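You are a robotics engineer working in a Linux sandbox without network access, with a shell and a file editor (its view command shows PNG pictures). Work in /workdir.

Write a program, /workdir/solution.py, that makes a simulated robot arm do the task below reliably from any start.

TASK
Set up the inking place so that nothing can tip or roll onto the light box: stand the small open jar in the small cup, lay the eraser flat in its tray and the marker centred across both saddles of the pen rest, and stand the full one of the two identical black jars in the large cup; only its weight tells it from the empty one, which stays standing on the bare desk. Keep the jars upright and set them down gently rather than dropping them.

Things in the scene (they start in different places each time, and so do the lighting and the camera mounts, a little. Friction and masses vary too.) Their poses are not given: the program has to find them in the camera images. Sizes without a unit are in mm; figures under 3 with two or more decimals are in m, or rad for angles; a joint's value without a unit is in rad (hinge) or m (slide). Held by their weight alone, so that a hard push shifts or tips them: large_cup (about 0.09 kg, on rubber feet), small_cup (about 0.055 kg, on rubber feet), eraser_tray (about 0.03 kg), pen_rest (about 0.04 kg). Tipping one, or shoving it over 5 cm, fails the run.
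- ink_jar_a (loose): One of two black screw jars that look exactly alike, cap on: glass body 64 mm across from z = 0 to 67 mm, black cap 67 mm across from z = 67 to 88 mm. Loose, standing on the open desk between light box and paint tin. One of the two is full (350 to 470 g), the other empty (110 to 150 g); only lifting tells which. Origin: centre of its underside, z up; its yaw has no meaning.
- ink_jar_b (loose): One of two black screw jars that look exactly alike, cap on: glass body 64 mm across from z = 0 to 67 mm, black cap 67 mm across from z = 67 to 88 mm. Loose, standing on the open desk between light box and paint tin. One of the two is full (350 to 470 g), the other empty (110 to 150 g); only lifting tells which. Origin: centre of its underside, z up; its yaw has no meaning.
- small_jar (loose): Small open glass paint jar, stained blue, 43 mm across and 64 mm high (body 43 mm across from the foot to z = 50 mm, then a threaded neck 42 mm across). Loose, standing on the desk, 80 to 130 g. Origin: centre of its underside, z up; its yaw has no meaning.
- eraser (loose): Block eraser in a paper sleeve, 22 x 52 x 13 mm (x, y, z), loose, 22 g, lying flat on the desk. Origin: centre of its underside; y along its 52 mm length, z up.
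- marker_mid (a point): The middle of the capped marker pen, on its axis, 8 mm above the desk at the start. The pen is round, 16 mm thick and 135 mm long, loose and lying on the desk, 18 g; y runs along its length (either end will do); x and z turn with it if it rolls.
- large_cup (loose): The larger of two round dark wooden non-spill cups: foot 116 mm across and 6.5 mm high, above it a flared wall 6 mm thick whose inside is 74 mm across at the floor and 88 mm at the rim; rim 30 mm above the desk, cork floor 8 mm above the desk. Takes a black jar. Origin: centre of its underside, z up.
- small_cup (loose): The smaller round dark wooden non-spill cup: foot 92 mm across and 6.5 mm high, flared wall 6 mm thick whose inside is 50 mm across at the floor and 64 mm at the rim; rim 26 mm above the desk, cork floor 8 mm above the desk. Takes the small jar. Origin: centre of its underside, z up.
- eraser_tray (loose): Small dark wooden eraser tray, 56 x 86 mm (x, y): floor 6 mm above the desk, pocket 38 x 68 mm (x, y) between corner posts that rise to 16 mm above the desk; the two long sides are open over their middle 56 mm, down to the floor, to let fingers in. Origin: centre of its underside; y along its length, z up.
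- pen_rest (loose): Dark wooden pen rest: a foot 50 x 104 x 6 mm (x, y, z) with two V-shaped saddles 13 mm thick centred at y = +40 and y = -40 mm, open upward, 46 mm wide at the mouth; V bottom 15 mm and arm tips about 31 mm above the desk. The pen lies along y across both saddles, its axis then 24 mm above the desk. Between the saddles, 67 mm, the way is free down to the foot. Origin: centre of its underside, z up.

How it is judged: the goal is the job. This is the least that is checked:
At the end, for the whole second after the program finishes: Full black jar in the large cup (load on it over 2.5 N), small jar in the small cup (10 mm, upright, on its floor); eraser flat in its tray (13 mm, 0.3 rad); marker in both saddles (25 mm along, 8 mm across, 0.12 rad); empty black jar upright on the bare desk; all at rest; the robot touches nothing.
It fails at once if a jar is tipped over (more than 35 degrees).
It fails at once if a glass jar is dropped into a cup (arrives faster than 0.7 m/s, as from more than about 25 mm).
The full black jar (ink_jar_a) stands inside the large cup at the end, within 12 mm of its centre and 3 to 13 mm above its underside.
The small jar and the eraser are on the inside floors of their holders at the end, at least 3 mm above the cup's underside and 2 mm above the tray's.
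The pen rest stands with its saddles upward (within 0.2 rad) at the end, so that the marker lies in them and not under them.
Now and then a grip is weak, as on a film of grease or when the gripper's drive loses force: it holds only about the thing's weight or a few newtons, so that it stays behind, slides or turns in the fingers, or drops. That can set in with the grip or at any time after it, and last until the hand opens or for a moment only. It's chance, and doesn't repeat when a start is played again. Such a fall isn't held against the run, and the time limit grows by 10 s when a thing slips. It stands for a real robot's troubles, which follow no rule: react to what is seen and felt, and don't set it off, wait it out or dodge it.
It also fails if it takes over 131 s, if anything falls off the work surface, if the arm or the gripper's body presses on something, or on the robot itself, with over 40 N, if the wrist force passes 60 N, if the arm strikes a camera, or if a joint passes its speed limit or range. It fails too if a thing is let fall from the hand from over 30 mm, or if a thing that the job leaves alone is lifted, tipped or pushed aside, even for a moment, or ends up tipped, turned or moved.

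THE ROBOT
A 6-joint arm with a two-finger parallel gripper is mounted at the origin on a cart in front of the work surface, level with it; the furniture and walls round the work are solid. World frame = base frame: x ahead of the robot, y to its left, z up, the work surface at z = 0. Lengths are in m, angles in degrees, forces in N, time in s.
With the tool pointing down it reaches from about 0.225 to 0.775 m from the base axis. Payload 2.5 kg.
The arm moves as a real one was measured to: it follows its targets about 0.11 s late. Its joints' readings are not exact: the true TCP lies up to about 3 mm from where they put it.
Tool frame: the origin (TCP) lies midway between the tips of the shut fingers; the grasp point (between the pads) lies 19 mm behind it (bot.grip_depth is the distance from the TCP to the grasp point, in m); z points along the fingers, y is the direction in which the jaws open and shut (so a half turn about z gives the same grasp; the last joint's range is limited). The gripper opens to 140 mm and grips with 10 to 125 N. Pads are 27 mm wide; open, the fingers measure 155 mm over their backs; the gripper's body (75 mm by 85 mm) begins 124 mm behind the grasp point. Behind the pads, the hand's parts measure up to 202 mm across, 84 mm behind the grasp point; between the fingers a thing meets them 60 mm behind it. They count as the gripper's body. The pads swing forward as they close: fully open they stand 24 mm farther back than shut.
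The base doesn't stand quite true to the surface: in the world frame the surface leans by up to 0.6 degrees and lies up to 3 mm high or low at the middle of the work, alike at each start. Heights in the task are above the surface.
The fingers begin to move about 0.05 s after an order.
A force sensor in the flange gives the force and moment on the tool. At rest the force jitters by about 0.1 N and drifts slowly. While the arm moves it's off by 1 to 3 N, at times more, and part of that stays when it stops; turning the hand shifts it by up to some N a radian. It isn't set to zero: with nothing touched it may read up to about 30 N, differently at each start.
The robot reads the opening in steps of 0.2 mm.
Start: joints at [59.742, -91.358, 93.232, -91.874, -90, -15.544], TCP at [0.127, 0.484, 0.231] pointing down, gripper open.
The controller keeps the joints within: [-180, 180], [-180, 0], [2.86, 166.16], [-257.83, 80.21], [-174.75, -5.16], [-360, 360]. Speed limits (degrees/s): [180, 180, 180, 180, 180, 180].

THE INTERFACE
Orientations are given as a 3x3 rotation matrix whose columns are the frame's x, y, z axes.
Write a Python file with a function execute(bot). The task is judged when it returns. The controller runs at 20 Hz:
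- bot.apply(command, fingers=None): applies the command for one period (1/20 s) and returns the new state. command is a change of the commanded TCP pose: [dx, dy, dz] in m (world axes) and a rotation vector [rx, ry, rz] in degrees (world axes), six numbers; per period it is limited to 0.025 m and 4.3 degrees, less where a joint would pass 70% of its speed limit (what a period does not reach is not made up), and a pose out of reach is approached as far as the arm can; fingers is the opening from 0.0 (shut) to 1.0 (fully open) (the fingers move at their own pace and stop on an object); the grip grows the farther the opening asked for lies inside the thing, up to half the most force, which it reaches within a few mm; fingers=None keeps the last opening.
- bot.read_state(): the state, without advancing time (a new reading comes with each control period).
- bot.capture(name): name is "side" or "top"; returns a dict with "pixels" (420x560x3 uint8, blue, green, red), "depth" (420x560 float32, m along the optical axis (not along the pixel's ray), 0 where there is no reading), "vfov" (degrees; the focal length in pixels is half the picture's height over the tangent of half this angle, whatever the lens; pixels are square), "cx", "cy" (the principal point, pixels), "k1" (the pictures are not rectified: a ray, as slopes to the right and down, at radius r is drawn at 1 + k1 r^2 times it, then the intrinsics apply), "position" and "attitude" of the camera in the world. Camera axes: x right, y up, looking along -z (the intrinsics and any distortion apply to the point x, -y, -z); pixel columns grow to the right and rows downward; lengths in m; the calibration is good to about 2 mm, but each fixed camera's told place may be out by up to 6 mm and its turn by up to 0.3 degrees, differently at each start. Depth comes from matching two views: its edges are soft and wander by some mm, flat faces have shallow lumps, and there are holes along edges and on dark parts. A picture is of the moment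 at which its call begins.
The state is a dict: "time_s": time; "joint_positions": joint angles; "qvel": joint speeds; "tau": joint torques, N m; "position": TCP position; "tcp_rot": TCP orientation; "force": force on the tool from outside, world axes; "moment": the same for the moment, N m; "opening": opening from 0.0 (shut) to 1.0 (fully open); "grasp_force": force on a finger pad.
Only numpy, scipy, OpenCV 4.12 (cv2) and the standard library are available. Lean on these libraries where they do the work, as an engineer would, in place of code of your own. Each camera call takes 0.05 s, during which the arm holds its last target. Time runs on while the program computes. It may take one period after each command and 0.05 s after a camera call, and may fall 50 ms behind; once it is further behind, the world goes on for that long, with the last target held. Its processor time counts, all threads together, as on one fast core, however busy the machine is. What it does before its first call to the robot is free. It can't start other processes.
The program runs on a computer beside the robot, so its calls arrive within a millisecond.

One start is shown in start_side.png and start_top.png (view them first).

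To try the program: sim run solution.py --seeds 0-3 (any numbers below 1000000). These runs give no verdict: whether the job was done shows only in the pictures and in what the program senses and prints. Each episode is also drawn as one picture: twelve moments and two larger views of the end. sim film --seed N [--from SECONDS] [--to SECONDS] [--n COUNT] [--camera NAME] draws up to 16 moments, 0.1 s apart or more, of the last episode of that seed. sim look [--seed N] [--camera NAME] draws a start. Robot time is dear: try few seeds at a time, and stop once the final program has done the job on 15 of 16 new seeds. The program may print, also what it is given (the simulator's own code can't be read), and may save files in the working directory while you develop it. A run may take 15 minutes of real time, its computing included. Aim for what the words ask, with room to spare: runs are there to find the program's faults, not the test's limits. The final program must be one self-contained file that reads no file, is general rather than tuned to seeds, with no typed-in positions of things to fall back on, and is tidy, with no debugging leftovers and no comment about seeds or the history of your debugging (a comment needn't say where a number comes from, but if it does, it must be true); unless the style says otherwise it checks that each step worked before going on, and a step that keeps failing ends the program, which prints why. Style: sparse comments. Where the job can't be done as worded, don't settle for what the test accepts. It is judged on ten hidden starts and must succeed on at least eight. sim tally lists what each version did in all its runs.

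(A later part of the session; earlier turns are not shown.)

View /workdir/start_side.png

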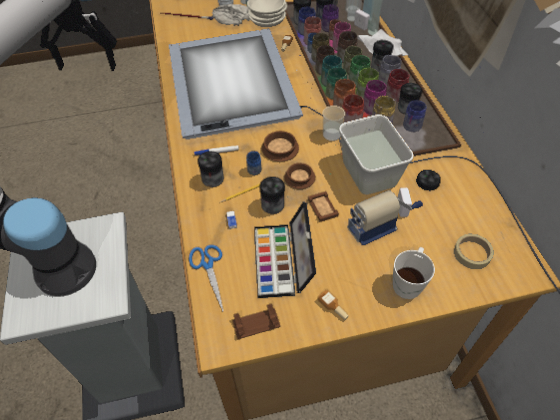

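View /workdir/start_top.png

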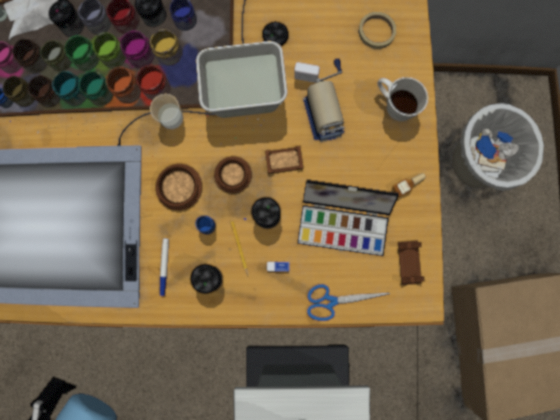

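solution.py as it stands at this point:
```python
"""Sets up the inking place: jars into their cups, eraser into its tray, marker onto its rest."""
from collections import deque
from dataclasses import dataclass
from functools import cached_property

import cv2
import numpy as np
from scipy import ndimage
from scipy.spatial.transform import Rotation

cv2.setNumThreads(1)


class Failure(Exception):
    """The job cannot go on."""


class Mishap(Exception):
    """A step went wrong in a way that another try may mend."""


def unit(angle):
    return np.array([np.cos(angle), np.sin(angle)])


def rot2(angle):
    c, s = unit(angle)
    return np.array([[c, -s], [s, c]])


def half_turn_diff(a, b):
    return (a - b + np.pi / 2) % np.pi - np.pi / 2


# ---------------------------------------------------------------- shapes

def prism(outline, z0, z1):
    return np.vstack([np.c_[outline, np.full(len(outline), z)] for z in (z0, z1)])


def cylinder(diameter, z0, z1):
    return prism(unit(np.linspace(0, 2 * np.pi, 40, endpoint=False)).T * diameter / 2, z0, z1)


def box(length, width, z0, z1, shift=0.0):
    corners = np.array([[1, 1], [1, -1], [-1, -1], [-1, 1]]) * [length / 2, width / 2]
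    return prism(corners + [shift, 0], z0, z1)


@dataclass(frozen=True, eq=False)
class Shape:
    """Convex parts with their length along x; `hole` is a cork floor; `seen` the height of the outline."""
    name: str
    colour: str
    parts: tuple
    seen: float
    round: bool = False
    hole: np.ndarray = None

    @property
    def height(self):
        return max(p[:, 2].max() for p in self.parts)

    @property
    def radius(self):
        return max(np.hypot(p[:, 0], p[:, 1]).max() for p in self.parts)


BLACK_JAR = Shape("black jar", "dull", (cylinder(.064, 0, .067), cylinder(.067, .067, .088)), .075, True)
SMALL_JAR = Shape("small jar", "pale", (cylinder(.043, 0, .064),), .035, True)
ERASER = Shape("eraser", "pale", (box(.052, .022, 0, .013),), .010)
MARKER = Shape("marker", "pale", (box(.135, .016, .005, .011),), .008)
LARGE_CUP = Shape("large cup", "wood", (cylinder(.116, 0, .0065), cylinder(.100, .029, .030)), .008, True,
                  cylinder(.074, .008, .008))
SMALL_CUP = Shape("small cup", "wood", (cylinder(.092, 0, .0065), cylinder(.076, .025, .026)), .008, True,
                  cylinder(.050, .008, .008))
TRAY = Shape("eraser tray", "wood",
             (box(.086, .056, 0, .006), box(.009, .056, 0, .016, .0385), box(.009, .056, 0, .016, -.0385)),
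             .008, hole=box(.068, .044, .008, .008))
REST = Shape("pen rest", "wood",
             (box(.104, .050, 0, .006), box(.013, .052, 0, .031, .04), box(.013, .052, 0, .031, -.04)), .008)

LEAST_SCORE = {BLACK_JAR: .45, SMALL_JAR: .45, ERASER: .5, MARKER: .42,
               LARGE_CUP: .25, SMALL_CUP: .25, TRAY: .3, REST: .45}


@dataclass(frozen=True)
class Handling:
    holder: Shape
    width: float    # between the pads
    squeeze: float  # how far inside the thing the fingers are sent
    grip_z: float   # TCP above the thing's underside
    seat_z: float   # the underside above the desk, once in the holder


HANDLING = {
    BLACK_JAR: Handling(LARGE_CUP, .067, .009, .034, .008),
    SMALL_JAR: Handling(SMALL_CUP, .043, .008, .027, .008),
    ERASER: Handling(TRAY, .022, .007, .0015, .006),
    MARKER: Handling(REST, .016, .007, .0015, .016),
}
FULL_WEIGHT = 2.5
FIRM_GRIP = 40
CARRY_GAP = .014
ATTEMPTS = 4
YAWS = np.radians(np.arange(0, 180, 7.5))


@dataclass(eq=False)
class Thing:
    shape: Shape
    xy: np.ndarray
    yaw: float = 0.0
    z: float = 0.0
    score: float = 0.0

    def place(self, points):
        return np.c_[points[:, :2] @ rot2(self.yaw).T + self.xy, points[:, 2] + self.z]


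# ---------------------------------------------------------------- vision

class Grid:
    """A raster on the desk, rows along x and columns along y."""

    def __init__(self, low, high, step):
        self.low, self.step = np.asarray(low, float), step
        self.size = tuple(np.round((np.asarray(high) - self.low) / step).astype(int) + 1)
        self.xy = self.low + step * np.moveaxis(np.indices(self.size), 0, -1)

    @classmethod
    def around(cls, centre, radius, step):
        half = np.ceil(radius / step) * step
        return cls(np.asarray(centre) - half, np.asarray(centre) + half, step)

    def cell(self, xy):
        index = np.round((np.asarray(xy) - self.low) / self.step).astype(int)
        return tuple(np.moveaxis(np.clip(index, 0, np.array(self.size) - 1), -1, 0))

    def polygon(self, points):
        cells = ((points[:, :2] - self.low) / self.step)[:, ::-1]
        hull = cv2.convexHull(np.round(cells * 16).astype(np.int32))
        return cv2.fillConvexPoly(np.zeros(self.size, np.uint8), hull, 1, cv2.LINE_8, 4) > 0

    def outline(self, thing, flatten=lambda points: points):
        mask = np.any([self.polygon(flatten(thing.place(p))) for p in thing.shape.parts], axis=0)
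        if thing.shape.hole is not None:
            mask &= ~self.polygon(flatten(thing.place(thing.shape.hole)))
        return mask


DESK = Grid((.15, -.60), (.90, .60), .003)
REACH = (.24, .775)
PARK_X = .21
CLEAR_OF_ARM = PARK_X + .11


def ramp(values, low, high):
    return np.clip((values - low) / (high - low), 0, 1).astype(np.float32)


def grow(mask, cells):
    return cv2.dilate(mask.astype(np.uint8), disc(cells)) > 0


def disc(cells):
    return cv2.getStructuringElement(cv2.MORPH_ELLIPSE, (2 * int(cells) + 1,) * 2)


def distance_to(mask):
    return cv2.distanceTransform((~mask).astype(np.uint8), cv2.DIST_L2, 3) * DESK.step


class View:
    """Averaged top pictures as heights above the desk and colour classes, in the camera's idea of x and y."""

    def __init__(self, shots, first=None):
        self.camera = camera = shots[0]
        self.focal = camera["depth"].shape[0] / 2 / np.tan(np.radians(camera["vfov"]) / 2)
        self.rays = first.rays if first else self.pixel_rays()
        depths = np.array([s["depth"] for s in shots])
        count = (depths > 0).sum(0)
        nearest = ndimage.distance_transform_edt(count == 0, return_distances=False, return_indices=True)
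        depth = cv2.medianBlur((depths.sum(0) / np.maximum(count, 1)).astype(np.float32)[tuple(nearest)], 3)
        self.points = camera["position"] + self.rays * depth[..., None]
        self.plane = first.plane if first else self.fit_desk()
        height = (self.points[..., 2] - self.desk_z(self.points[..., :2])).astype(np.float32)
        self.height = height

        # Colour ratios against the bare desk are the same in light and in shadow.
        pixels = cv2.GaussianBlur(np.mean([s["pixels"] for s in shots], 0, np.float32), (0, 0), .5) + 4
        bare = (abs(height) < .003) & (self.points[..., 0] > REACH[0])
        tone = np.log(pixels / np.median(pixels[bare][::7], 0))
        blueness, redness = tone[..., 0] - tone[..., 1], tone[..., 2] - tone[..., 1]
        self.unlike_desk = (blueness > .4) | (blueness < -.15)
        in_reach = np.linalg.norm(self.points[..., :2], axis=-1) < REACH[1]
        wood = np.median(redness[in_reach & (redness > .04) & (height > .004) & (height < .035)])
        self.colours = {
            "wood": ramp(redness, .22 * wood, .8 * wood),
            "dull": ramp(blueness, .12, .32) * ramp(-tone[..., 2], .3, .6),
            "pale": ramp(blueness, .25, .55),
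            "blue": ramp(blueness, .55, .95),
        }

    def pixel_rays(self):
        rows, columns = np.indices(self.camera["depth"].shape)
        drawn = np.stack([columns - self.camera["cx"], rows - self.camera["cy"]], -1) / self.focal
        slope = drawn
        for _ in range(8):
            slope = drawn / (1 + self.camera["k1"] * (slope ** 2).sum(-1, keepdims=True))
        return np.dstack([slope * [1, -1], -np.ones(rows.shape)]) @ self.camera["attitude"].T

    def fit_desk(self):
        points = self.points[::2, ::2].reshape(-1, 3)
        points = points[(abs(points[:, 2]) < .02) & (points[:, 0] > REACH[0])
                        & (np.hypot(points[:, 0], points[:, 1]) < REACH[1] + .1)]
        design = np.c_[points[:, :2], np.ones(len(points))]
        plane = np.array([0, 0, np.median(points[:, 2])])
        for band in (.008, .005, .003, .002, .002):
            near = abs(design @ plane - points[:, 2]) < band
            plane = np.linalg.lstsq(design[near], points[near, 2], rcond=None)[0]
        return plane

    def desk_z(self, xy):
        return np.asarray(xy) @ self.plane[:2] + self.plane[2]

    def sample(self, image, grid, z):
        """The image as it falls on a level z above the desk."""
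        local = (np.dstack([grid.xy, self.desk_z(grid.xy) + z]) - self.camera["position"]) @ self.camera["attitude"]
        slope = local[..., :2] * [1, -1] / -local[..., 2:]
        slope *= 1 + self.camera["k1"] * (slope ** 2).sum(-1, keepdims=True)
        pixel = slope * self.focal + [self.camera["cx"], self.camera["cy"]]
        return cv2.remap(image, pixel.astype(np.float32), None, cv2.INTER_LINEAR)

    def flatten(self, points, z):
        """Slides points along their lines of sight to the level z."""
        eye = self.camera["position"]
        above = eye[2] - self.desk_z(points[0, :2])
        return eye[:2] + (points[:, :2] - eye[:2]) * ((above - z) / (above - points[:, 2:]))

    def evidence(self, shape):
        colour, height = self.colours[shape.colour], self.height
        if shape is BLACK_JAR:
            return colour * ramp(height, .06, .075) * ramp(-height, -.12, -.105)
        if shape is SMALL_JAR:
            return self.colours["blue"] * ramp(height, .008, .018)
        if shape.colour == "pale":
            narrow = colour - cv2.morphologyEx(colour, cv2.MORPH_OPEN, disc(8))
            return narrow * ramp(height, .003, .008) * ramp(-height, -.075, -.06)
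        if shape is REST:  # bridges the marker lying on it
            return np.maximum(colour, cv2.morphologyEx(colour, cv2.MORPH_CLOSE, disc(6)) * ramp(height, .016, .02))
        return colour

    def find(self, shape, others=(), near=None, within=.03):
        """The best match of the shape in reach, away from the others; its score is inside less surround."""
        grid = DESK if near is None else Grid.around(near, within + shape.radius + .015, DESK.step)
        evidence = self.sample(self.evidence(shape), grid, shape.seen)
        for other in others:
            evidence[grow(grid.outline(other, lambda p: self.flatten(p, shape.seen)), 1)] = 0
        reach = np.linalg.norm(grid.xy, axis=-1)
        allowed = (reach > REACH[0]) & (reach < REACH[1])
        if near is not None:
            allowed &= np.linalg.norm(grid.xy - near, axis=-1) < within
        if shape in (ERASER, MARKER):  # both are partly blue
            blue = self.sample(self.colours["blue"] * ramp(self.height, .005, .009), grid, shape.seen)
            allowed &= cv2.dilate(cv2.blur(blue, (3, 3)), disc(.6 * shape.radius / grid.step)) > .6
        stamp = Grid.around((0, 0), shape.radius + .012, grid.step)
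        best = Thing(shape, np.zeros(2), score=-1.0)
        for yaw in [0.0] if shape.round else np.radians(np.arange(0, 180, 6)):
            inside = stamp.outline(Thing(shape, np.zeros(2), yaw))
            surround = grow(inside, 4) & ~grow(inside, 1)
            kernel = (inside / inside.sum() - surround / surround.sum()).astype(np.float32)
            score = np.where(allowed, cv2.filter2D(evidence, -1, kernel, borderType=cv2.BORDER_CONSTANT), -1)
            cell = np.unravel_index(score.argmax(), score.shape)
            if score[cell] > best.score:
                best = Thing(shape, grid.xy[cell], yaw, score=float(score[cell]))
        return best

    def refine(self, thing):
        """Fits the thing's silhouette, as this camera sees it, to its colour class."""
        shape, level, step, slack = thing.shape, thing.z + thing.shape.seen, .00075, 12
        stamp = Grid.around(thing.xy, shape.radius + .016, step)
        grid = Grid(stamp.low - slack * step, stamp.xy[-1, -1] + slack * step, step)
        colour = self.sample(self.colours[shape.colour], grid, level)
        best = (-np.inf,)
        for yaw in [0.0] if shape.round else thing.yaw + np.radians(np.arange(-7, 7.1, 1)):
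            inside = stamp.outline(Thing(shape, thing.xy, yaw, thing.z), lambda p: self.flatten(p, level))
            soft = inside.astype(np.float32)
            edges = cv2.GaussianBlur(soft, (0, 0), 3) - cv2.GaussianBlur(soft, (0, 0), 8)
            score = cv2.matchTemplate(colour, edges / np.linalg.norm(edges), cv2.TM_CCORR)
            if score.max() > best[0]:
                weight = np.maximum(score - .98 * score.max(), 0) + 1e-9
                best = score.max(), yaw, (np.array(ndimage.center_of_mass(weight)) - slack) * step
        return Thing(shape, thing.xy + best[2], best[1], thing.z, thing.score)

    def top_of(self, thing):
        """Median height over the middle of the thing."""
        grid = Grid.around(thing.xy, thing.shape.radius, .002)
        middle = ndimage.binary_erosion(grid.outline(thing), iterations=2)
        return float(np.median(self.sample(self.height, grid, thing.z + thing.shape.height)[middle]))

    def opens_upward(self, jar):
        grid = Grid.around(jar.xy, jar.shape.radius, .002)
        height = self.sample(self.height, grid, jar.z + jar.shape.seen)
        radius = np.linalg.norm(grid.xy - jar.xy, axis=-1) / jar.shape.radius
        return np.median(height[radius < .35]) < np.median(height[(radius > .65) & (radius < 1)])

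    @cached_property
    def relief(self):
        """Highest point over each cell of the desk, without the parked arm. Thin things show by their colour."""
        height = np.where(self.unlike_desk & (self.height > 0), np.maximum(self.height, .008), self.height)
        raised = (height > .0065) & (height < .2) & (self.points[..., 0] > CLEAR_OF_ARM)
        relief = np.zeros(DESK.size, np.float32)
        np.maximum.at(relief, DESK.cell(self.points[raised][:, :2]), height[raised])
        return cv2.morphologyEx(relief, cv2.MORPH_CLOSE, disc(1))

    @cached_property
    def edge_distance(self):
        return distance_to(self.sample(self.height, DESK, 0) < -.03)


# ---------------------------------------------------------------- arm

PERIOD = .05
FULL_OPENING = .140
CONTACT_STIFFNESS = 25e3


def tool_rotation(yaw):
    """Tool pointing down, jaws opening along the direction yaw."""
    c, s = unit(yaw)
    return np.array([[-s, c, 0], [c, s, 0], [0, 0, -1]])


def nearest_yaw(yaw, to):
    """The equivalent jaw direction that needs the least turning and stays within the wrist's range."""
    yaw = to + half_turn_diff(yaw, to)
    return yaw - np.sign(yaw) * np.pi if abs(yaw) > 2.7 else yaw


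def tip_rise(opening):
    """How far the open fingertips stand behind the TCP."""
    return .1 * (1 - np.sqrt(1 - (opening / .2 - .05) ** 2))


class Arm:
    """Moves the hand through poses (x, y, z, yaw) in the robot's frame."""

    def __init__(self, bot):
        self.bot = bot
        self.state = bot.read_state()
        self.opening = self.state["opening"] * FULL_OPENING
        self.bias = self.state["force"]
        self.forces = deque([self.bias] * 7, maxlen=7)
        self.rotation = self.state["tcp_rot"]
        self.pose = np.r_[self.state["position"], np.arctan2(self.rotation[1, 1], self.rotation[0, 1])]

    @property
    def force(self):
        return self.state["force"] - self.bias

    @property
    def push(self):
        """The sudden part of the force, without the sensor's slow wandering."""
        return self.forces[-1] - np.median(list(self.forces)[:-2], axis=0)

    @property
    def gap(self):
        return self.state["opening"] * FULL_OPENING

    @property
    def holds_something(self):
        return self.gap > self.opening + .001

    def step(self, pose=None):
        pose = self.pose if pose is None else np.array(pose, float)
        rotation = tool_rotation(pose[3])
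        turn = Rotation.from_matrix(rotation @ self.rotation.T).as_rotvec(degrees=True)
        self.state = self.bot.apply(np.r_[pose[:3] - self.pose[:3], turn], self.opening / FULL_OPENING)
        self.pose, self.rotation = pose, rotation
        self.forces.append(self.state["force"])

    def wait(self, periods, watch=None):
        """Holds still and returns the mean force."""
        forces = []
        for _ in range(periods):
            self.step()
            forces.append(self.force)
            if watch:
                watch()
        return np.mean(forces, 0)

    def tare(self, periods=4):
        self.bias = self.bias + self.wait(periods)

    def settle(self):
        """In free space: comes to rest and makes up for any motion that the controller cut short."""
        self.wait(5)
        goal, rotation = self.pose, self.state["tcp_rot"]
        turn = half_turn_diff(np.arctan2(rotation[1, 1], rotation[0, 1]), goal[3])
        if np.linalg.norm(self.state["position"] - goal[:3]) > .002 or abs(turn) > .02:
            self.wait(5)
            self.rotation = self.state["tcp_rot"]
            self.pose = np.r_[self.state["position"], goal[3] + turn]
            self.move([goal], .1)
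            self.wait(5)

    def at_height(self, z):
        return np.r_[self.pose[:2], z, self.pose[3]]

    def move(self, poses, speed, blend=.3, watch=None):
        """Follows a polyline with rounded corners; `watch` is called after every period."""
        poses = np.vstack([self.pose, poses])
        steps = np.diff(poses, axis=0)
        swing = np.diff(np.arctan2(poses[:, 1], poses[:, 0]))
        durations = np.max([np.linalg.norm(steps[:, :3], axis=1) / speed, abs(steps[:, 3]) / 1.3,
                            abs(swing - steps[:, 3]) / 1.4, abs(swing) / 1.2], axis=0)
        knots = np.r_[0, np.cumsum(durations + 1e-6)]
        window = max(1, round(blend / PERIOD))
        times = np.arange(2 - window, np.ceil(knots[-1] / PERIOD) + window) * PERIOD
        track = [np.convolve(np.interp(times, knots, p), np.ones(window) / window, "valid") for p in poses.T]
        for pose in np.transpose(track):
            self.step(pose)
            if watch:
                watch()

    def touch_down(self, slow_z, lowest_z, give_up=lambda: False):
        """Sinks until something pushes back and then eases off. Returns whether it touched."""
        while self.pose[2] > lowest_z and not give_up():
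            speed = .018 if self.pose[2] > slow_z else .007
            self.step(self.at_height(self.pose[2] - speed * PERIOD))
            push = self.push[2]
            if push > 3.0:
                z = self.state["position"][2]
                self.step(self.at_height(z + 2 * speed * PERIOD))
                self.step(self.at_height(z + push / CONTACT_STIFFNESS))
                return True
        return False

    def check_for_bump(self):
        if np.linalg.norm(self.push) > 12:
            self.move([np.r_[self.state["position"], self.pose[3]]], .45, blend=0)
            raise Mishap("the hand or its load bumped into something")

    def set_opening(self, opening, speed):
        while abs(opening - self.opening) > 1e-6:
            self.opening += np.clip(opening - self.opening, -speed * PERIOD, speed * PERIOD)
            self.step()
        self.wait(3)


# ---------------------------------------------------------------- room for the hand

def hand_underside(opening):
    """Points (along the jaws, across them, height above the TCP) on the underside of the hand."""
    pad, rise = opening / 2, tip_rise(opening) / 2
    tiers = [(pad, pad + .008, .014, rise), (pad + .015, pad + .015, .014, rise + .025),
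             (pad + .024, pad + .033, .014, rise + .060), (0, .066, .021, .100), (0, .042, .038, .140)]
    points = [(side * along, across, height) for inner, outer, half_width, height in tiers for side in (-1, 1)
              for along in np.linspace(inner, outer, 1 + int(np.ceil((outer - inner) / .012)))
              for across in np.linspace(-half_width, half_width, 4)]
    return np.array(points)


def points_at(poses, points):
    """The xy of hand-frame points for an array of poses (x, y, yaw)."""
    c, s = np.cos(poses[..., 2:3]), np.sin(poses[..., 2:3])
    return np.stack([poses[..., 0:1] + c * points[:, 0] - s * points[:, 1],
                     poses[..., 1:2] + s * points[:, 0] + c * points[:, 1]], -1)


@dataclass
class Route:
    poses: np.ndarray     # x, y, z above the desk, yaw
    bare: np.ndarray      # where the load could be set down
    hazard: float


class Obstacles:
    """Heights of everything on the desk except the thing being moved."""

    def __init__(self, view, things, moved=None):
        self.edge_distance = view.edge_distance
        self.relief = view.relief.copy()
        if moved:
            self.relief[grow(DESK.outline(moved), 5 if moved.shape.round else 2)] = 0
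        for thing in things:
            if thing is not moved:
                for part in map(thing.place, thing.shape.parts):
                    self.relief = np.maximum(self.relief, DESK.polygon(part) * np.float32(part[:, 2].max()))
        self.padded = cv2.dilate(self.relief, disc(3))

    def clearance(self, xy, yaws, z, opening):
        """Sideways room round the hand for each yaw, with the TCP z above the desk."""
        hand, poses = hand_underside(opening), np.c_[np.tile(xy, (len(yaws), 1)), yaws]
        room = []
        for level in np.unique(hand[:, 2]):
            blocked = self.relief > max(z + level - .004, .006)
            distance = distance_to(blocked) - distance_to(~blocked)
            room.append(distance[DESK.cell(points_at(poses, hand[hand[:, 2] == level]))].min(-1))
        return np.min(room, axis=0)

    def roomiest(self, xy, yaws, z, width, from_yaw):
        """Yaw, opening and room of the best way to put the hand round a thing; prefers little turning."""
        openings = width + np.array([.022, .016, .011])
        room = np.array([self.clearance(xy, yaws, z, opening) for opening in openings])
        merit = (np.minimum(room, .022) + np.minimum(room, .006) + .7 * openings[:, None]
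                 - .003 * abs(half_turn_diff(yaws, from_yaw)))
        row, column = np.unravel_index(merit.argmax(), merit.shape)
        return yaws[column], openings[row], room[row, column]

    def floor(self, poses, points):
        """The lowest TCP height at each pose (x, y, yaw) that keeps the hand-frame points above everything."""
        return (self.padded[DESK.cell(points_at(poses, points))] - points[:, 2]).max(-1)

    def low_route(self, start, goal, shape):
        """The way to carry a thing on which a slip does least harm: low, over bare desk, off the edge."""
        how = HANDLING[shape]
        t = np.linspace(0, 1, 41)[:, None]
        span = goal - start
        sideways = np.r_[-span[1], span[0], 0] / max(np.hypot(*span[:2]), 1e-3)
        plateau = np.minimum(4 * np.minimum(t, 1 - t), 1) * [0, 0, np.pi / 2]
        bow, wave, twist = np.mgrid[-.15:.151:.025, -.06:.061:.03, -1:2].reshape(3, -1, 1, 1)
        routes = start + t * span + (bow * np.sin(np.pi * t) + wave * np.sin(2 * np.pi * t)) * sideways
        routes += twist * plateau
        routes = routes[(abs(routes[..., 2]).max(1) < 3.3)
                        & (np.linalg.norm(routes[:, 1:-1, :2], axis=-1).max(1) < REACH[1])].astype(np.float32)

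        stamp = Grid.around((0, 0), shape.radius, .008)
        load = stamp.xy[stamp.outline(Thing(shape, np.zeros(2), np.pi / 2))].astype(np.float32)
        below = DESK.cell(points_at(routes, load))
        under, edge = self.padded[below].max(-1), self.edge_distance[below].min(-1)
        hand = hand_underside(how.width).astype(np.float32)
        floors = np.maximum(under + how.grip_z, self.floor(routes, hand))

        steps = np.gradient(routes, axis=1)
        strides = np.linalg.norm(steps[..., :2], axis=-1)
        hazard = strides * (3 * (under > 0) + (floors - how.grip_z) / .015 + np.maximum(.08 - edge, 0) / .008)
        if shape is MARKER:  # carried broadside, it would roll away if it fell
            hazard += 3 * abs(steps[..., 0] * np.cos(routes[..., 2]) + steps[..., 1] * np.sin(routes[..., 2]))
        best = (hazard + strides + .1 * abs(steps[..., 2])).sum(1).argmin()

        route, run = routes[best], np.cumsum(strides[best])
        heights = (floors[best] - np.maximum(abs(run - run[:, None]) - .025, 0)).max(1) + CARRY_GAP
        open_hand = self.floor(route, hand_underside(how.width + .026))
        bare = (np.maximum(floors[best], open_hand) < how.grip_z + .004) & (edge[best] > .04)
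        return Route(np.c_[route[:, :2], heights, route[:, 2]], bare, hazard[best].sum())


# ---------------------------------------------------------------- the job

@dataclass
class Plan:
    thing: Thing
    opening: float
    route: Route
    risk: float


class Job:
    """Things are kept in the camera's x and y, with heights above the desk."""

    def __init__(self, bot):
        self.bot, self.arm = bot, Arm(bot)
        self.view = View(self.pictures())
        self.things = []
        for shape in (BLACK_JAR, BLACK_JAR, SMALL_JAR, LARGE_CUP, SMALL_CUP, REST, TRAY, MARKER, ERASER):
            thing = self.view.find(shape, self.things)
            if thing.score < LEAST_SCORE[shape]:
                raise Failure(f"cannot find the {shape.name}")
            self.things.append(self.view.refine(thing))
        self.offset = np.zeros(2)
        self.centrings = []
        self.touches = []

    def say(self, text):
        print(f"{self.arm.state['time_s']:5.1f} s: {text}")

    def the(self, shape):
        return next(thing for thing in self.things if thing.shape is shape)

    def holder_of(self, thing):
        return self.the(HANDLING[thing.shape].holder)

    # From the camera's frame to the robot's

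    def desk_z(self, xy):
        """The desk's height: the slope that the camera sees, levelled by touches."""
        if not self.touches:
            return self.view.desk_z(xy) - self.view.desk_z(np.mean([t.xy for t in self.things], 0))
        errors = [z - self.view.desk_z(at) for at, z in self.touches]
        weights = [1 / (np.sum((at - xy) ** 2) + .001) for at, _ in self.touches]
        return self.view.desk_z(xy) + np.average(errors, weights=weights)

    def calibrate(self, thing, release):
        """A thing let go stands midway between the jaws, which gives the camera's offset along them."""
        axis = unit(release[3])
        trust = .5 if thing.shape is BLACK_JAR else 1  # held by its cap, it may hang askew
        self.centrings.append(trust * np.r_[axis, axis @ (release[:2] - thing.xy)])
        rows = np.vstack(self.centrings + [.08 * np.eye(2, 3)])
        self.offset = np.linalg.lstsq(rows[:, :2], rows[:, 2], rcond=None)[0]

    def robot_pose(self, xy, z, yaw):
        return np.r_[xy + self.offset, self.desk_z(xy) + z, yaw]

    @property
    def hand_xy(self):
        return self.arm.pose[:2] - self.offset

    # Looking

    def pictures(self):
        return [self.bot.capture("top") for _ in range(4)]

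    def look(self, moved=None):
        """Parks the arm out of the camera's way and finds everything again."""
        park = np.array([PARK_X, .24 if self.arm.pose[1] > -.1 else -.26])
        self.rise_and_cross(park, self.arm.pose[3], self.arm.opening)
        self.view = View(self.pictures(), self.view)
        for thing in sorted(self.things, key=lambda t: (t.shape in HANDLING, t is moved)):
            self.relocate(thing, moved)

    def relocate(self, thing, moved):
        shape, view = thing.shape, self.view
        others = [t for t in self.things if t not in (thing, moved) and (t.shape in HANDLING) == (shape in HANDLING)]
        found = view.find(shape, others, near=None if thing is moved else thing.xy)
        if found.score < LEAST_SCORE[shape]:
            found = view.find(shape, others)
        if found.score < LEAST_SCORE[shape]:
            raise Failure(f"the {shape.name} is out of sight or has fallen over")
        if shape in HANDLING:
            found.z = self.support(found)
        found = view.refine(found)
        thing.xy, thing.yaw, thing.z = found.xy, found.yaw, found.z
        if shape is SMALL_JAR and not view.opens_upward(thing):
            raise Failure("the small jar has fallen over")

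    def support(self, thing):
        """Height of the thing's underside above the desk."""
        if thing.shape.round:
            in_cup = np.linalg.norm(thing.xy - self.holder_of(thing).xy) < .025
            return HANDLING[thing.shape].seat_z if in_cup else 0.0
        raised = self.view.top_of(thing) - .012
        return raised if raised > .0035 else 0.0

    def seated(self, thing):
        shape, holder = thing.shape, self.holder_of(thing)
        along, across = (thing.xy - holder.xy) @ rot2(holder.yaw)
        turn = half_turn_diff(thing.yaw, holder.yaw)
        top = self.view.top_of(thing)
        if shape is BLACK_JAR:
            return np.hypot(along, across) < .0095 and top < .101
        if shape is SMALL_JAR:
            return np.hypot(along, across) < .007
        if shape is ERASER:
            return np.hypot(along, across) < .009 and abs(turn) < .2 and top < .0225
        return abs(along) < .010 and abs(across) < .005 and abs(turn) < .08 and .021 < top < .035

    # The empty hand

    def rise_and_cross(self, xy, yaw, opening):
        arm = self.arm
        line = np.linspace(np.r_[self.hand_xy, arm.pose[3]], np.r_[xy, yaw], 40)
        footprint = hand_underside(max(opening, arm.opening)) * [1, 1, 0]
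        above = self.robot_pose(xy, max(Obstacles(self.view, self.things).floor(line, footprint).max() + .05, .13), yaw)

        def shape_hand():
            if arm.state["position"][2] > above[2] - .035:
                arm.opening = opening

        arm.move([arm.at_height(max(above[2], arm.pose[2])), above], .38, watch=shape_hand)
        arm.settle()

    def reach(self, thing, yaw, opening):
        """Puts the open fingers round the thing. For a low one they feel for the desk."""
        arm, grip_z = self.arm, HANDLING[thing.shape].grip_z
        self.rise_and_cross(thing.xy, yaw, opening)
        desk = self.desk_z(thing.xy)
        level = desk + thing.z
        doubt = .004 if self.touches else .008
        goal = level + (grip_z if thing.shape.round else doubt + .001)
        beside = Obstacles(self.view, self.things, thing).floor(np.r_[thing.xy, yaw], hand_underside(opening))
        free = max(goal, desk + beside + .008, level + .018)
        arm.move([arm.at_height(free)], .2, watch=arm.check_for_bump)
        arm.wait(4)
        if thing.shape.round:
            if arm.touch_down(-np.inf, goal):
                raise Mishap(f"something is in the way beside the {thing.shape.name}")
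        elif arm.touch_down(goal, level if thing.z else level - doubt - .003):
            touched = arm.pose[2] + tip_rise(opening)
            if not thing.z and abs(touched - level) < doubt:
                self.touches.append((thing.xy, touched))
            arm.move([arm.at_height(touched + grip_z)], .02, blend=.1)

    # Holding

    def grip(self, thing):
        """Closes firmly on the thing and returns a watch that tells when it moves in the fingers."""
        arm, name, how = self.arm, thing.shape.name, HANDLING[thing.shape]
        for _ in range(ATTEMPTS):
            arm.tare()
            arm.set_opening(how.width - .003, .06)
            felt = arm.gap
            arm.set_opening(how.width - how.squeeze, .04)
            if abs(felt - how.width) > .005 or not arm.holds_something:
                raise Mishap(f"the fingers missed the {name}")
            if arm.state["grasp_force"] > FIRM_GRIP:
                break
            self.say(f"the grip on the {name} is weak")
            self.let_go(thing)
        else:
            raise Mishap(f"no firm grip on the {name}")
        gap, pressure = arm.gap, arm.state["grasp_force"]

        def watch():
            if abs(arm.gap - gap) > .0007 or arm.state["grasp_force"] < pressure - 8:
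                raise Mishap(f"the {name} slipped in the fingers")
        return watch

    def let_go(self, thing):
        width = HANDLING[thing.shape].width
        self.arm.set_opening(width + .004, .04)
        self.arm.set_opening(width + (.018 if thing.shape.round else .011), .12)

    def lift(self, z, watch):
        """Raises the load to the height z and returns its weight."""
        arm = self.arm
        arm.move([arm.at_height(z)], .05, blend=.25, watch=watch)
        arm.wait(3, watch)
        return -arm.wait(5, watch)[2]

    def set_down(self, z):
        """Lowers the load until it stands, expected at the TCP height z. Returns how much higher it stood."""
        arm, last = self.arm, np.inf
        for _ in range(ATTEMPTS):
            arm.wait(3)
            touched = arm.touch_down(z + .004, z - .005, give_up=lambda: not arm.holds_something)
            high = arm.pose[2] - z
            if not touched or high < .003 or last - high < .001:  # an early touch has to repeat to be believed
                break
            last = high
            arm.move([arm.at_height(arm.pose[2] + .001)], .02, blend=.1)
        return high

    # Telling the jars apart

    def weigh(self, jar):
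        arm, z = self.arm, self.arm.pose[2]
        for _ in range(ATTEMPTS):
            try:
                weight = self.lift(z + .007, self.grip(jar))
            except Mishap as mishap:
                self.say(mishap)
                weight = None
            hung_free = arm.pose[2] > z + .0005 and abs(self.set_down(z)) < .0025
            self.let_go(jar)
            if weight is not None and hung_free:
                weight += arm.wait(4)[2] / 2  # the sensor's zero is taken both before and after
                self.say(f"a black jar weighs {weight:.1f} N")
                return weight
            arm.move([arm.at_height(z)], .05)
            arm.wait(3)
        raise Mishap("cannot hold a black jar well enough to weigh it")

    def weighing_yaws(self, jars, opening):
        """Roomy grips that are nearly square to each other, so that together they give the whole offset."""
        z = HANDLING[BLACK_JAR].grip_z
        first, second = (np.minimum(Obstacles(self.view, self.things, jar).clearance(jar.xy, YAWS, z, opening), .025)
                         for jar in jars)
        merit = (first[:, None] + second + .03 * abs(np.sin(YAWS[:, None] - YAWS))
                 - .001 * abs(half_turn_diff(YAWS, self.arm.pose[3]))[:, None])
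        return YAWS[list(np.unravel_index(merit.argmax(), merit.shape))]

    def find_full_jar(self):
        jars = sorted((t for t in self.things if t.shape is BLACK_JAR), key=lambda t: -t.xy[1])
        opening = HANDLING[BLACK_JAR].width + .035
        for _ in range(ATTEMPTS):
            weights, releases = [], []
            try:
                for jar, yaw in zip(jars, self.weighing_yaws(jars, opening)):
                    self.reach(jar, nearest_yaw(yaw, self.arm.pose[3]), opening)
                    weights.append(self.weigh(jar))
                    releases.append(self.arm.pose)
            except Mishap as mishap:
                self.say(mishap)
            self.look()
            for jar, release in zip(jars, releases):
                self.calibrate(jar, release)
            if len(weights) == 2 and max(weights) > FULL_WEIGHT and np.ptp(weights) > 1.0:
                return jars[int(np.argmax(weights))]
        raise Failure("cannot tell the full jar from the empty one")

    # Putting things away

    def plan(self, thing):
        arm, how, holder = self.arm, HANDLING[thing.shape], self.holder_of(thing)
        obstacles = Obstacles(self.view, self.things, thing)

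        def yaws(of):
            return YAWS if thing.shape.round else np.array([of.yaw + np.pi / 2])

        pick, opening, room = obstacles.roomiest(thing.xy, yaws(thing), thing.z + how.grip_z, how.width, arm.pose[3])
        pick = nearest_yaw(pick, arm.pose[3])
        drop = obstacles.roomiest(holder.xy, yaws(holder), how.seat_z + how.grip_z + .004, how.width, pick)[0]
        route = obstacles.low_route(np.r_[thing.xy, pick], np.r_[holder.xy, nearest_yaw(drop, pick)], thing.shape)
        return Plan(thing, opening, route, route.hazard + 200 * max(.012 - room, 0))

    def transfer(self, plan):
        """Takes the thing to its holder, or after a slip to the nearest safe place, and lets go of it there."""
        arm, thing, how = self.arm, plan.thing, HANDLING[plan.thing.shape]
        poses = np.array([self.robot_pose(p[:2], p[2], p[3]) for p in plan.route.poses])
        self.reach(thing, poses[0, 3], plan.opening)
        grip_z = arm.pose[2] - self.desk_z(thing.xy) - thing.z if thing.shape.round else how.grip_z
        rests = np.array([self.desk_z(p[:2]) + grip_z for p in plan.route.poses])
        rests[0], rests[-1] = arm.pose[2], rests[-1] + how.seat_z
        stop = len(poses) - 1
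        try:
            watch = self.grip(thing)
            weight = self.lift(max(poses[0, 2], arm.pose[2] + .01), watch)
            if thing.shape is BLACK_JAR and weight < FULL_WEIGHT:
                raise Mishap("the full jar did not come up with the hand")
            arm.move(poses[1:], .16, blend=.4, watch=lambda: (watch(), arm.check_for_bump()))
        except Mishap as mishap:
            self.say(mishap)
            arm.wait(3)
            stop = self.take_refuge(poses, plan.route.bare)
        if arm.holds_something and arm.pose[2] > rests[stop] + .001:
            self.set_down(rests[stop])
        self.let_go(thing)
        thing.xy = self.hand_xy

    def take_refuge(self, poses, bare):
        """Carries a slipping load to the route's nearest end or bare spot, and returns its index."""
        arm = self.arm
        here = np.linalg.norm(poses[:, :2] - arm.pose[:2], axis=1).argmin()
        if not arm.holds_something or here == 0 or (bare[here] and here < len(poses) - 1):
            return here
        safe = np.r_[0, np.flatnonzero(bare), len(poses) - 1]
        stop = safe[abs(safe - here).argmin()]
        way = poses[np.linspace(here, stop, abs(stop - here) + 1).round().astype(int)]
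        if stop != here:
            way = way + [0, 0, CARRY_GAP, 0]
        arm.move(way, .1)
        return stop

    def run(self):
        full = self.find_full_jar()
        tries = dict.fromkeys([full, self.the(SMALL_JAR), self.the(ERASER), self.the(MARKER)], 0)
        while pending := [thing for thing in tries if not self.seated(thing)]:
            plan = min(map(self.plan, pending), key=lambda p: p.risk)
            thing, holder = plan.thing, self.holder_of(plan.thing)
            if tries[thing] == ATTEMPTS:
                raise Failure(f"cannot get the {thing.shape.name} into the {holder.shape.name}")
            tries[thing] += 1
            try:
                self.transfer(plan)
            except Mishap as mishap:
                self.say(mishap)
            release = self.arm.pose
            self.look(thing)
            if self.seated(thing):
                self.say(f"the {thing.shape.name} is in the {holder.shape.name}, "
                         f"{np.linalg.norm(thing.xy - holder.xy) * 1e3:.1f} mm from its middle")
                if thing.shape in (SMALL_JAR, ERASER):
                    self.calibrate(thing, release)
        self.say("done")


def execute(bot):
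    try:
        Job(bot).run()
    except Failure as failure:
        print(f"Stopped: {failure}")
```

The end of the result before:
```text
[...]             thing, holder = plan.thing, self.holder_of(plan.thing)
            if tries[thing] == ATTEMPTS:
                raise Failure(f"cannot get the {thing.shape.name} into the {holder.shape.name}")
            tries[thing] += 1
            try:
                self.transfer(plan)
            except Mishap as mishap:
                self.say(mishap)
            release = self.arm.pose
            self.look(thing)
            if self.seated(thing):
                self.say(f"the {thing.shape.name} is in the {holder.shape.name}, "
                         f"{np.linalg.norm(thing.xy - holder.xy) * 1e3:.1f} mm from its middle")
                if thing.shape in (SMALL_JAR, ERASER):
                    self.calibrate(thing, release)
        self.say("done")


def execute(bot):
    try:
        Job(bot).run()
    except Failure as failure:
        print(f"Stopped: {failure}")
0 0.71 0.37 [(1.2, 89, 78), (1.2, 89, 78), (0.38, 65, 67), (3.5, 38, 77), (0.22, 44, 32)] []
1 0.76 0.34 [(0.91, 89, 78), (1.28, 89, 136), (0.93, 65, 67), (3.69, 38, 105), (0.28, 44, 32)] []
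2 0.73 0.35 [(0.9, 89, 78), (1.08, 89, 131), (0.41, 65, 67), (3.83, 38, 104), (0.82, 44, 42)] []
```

```bash
cd /workdir; sed -i 's/abs(arm.gap - gap) > .0007/abs(arm.gap - gap) > .0005/; s/MARKER: .42/MARKER: .45/' solution.py; sim run solution.py --seeds 100-107 | tee f1.txt
```

```text
seed 100: ran (74.58 s, 3.13 s of it while the program computed)
  peaks (forces smoothed over 0.04 s; joint_speed as a share of its limit): {'wrist_N': 12.19, 'joint_speed': 0.44}
  printed:
      8.2 s: a black jar weighs 4.1 N
     15.2 s: a black jar weighs 2.0 N
     28.5 s: the small jar is in the small cup, 1.5 mm from its middle
     40.6 s: the black jar is in the large cup, 4.1 mm from its middle
     55.6 s: the eraser is in the eraser tray, 2.2 mm from its middle
     72.7 s: the marker is in the pen rest, 0.8 mm from its middle
     72.7 s: done
seed 101: ran (75.23 s, 3.08 s of it while the program computed)
  peaks (forces smoothed over 0.04 s; joint_speed as a share of its limit): {'wrist_N': 15.4, 'joint_speed': 0.46}
  printed:
      8.0 s: a black jar weighs 1.8 N
     15.0 s: a black jar weighs 3.4 N
     29.1 s: the black jar is in the large cup, 1.3 mm from its middle
     41.5 s: the small jar is in the small cup, 3.0 mm from its middle
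     56.4 s: the eraser is in the eraser tray, 0.8 mm from its middle
     73.4 s: the marker is in the pen rest, 0.9 mm from its middle
     73.4 s: done
seed 102: ran (82.73 s, 3.48 s of it while the program computed)
  peaks (forces smoothed over 0.04 s; joint_speed as a share of its limit): {'wrist_N': 13.18, 'joint_speed': 0.46}
  printed:
      8.0 s: a black jar weighs 1.1 N
     15.0 s: a black jar weighs 4.3 N
     30.8 s: the eraser is in the eraser tray, 0.2 mm from its middle
     43.4 s: the black jar is in the large cup, 0.7 mm from its middle
     47.7 s: the small jar slipped in the fingers
     64.5 s: the small jar is in the small cup, 1.6 mm from its middle
     80.9 s: the marker is in the pen rest, 0.3 mm from its middle
     80.9 s: done
seed 103: ran (81.03 s, 3.13 s of it while the program computed)
  peaks (forces smoothed over 0.04 s; joint_speed as a share of its limit): {'wrist_N': 9.88, 'joint_speed': 0.45}
  printed:
      5.0 s: the grip on the black jar is weak
      9.5 s: a black jar weighs 4.3 N
     13.8 s: the grip on the black jar is weak
     16.2 s: the black jar slipped in the fingers
     22.5 s: a black jar weighs 2.2 N
     38.0 s: the eraser is in the eraser tray, 1.1 mm from its middle
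     49.5 s: the small jar is in the small cup, 0.9 mm from its middle
     62.3 s: the black jar is in the large cup, 0.9 mm from its middle
     79.2 s: the marker is in the pen rest, 1.2 mm from its middle
     79.2 s: done
seed 104: ran (75.95 s, 3.15 s of it while the program computed)
  peaks (forces smoothed over 0.04 s; joint_speed as a share of its limit): {'wrist_N': 10.7, 'joint_speed': 0.54}
  printed:
      8.1 s: a black jar weighs 1.6 N
     15.1 s: a black jar weighs 3.9 N
     27.9 s: the small jar is in the small cup, 0.2 mm from its middle
     43.7 s: the eraser is in the eraser tray, 1.0 mm from its middle
     56.9 s: the black jar is in the large cup, 4.0 mm from its middle
     74.1 s: the marker is in the pen rest, 1.8 mm from its middle
     74.1 s: done
seed 105: ran (74.69 s, 3.04 s of it while the program computed)
  peaks (forces smoothed over 0.04 s; joint_speed as a share of its limit): {'wrist_N': 15.02, 'joint_speed': 0.54}
  printed:
      7.7 s: a black jar weighs 1.3 N
     14.7 s: a black jar weighs 4.4 N
     28.0 s: the small jar is in the small cup, 1.2 mm from its middle
     40.1 s: the black jar is in the large cup, 2.7 mm from its middle
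     55.1 s: the eraser is in the eraser tray, 3.2 mm from its middle
     72.8 s: the marker is in the pen rest, 2.0 mm from its middle
     72.8 s: done
seed 106: ran (75.14 s, 3.14 s of it while the program computed)
  peaks (forces smoothed over 0.04 s; joint_speed as a share of its limit): {'wrist_N': 11.22, 'joint_speed': 0.43}
  printed:
      8.2 s: a black jar weighs 1.2 N
     15.2 s: a black jar weighs 3.6 N
     28.4 s: the small jar is in the small cup, 0.6 mm from its middle
     43.4 s: the eraser is in the eraser tray, 0.5 mm from its middle
     56.5 s: the black jar is in the large cup, 3.5 mm from its middle
     73.3 s: the marker is in the pen rest, 0.3 mm from its middle
     73.3 s: done
seed 107: ran (77.31 s, 3.16 s of it while the program computed)
  peaks (forces smoothed over 0.04 s; joint_speed as a share of its limit): {'wrist_N': 11.89, 'joint_speed': 0.43}
  printed:
      5.0 s: the grip on the black jar is weak
      9.6 s: a black jar weighs 1.2 N
     16.6 s: a black jar weighs 4.0 N
     32.4 s: the eraser is in the eraser tray, 1.2 mm from its middle
     44.8 s: the black jar is in the large cup, 2.4 mm from its middle
     48.9 s: the grip on the small jar is weak
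     58.7 s: the small jar is in the small cup, 1.8 mm from its middle
     75.5 s: the marker is in the pen rest, 1.8 mm from its middle
     75.5 s: done
seed 100 drawn, picture: /workdir/pics/film_46_100.png
seed 101 drawn, picture: /workdir/pics/film_46_101.png
seed 102 drawn, picture: /workdir/pics/film_46_102.png
seed 103 drawn, picture: /workdir/pics/film_46_103.png
seed 104 drawn, picture: /workdir/pics/film_46_104.png
seed 105 drawn, picture: /workdir/pics/film_46_105.png
seed 106 drawn, picture: /workdir/pics/film_46_106.png
seed 107 drawn, picture: /workdir/pics/film_46_107.png
8 run
```

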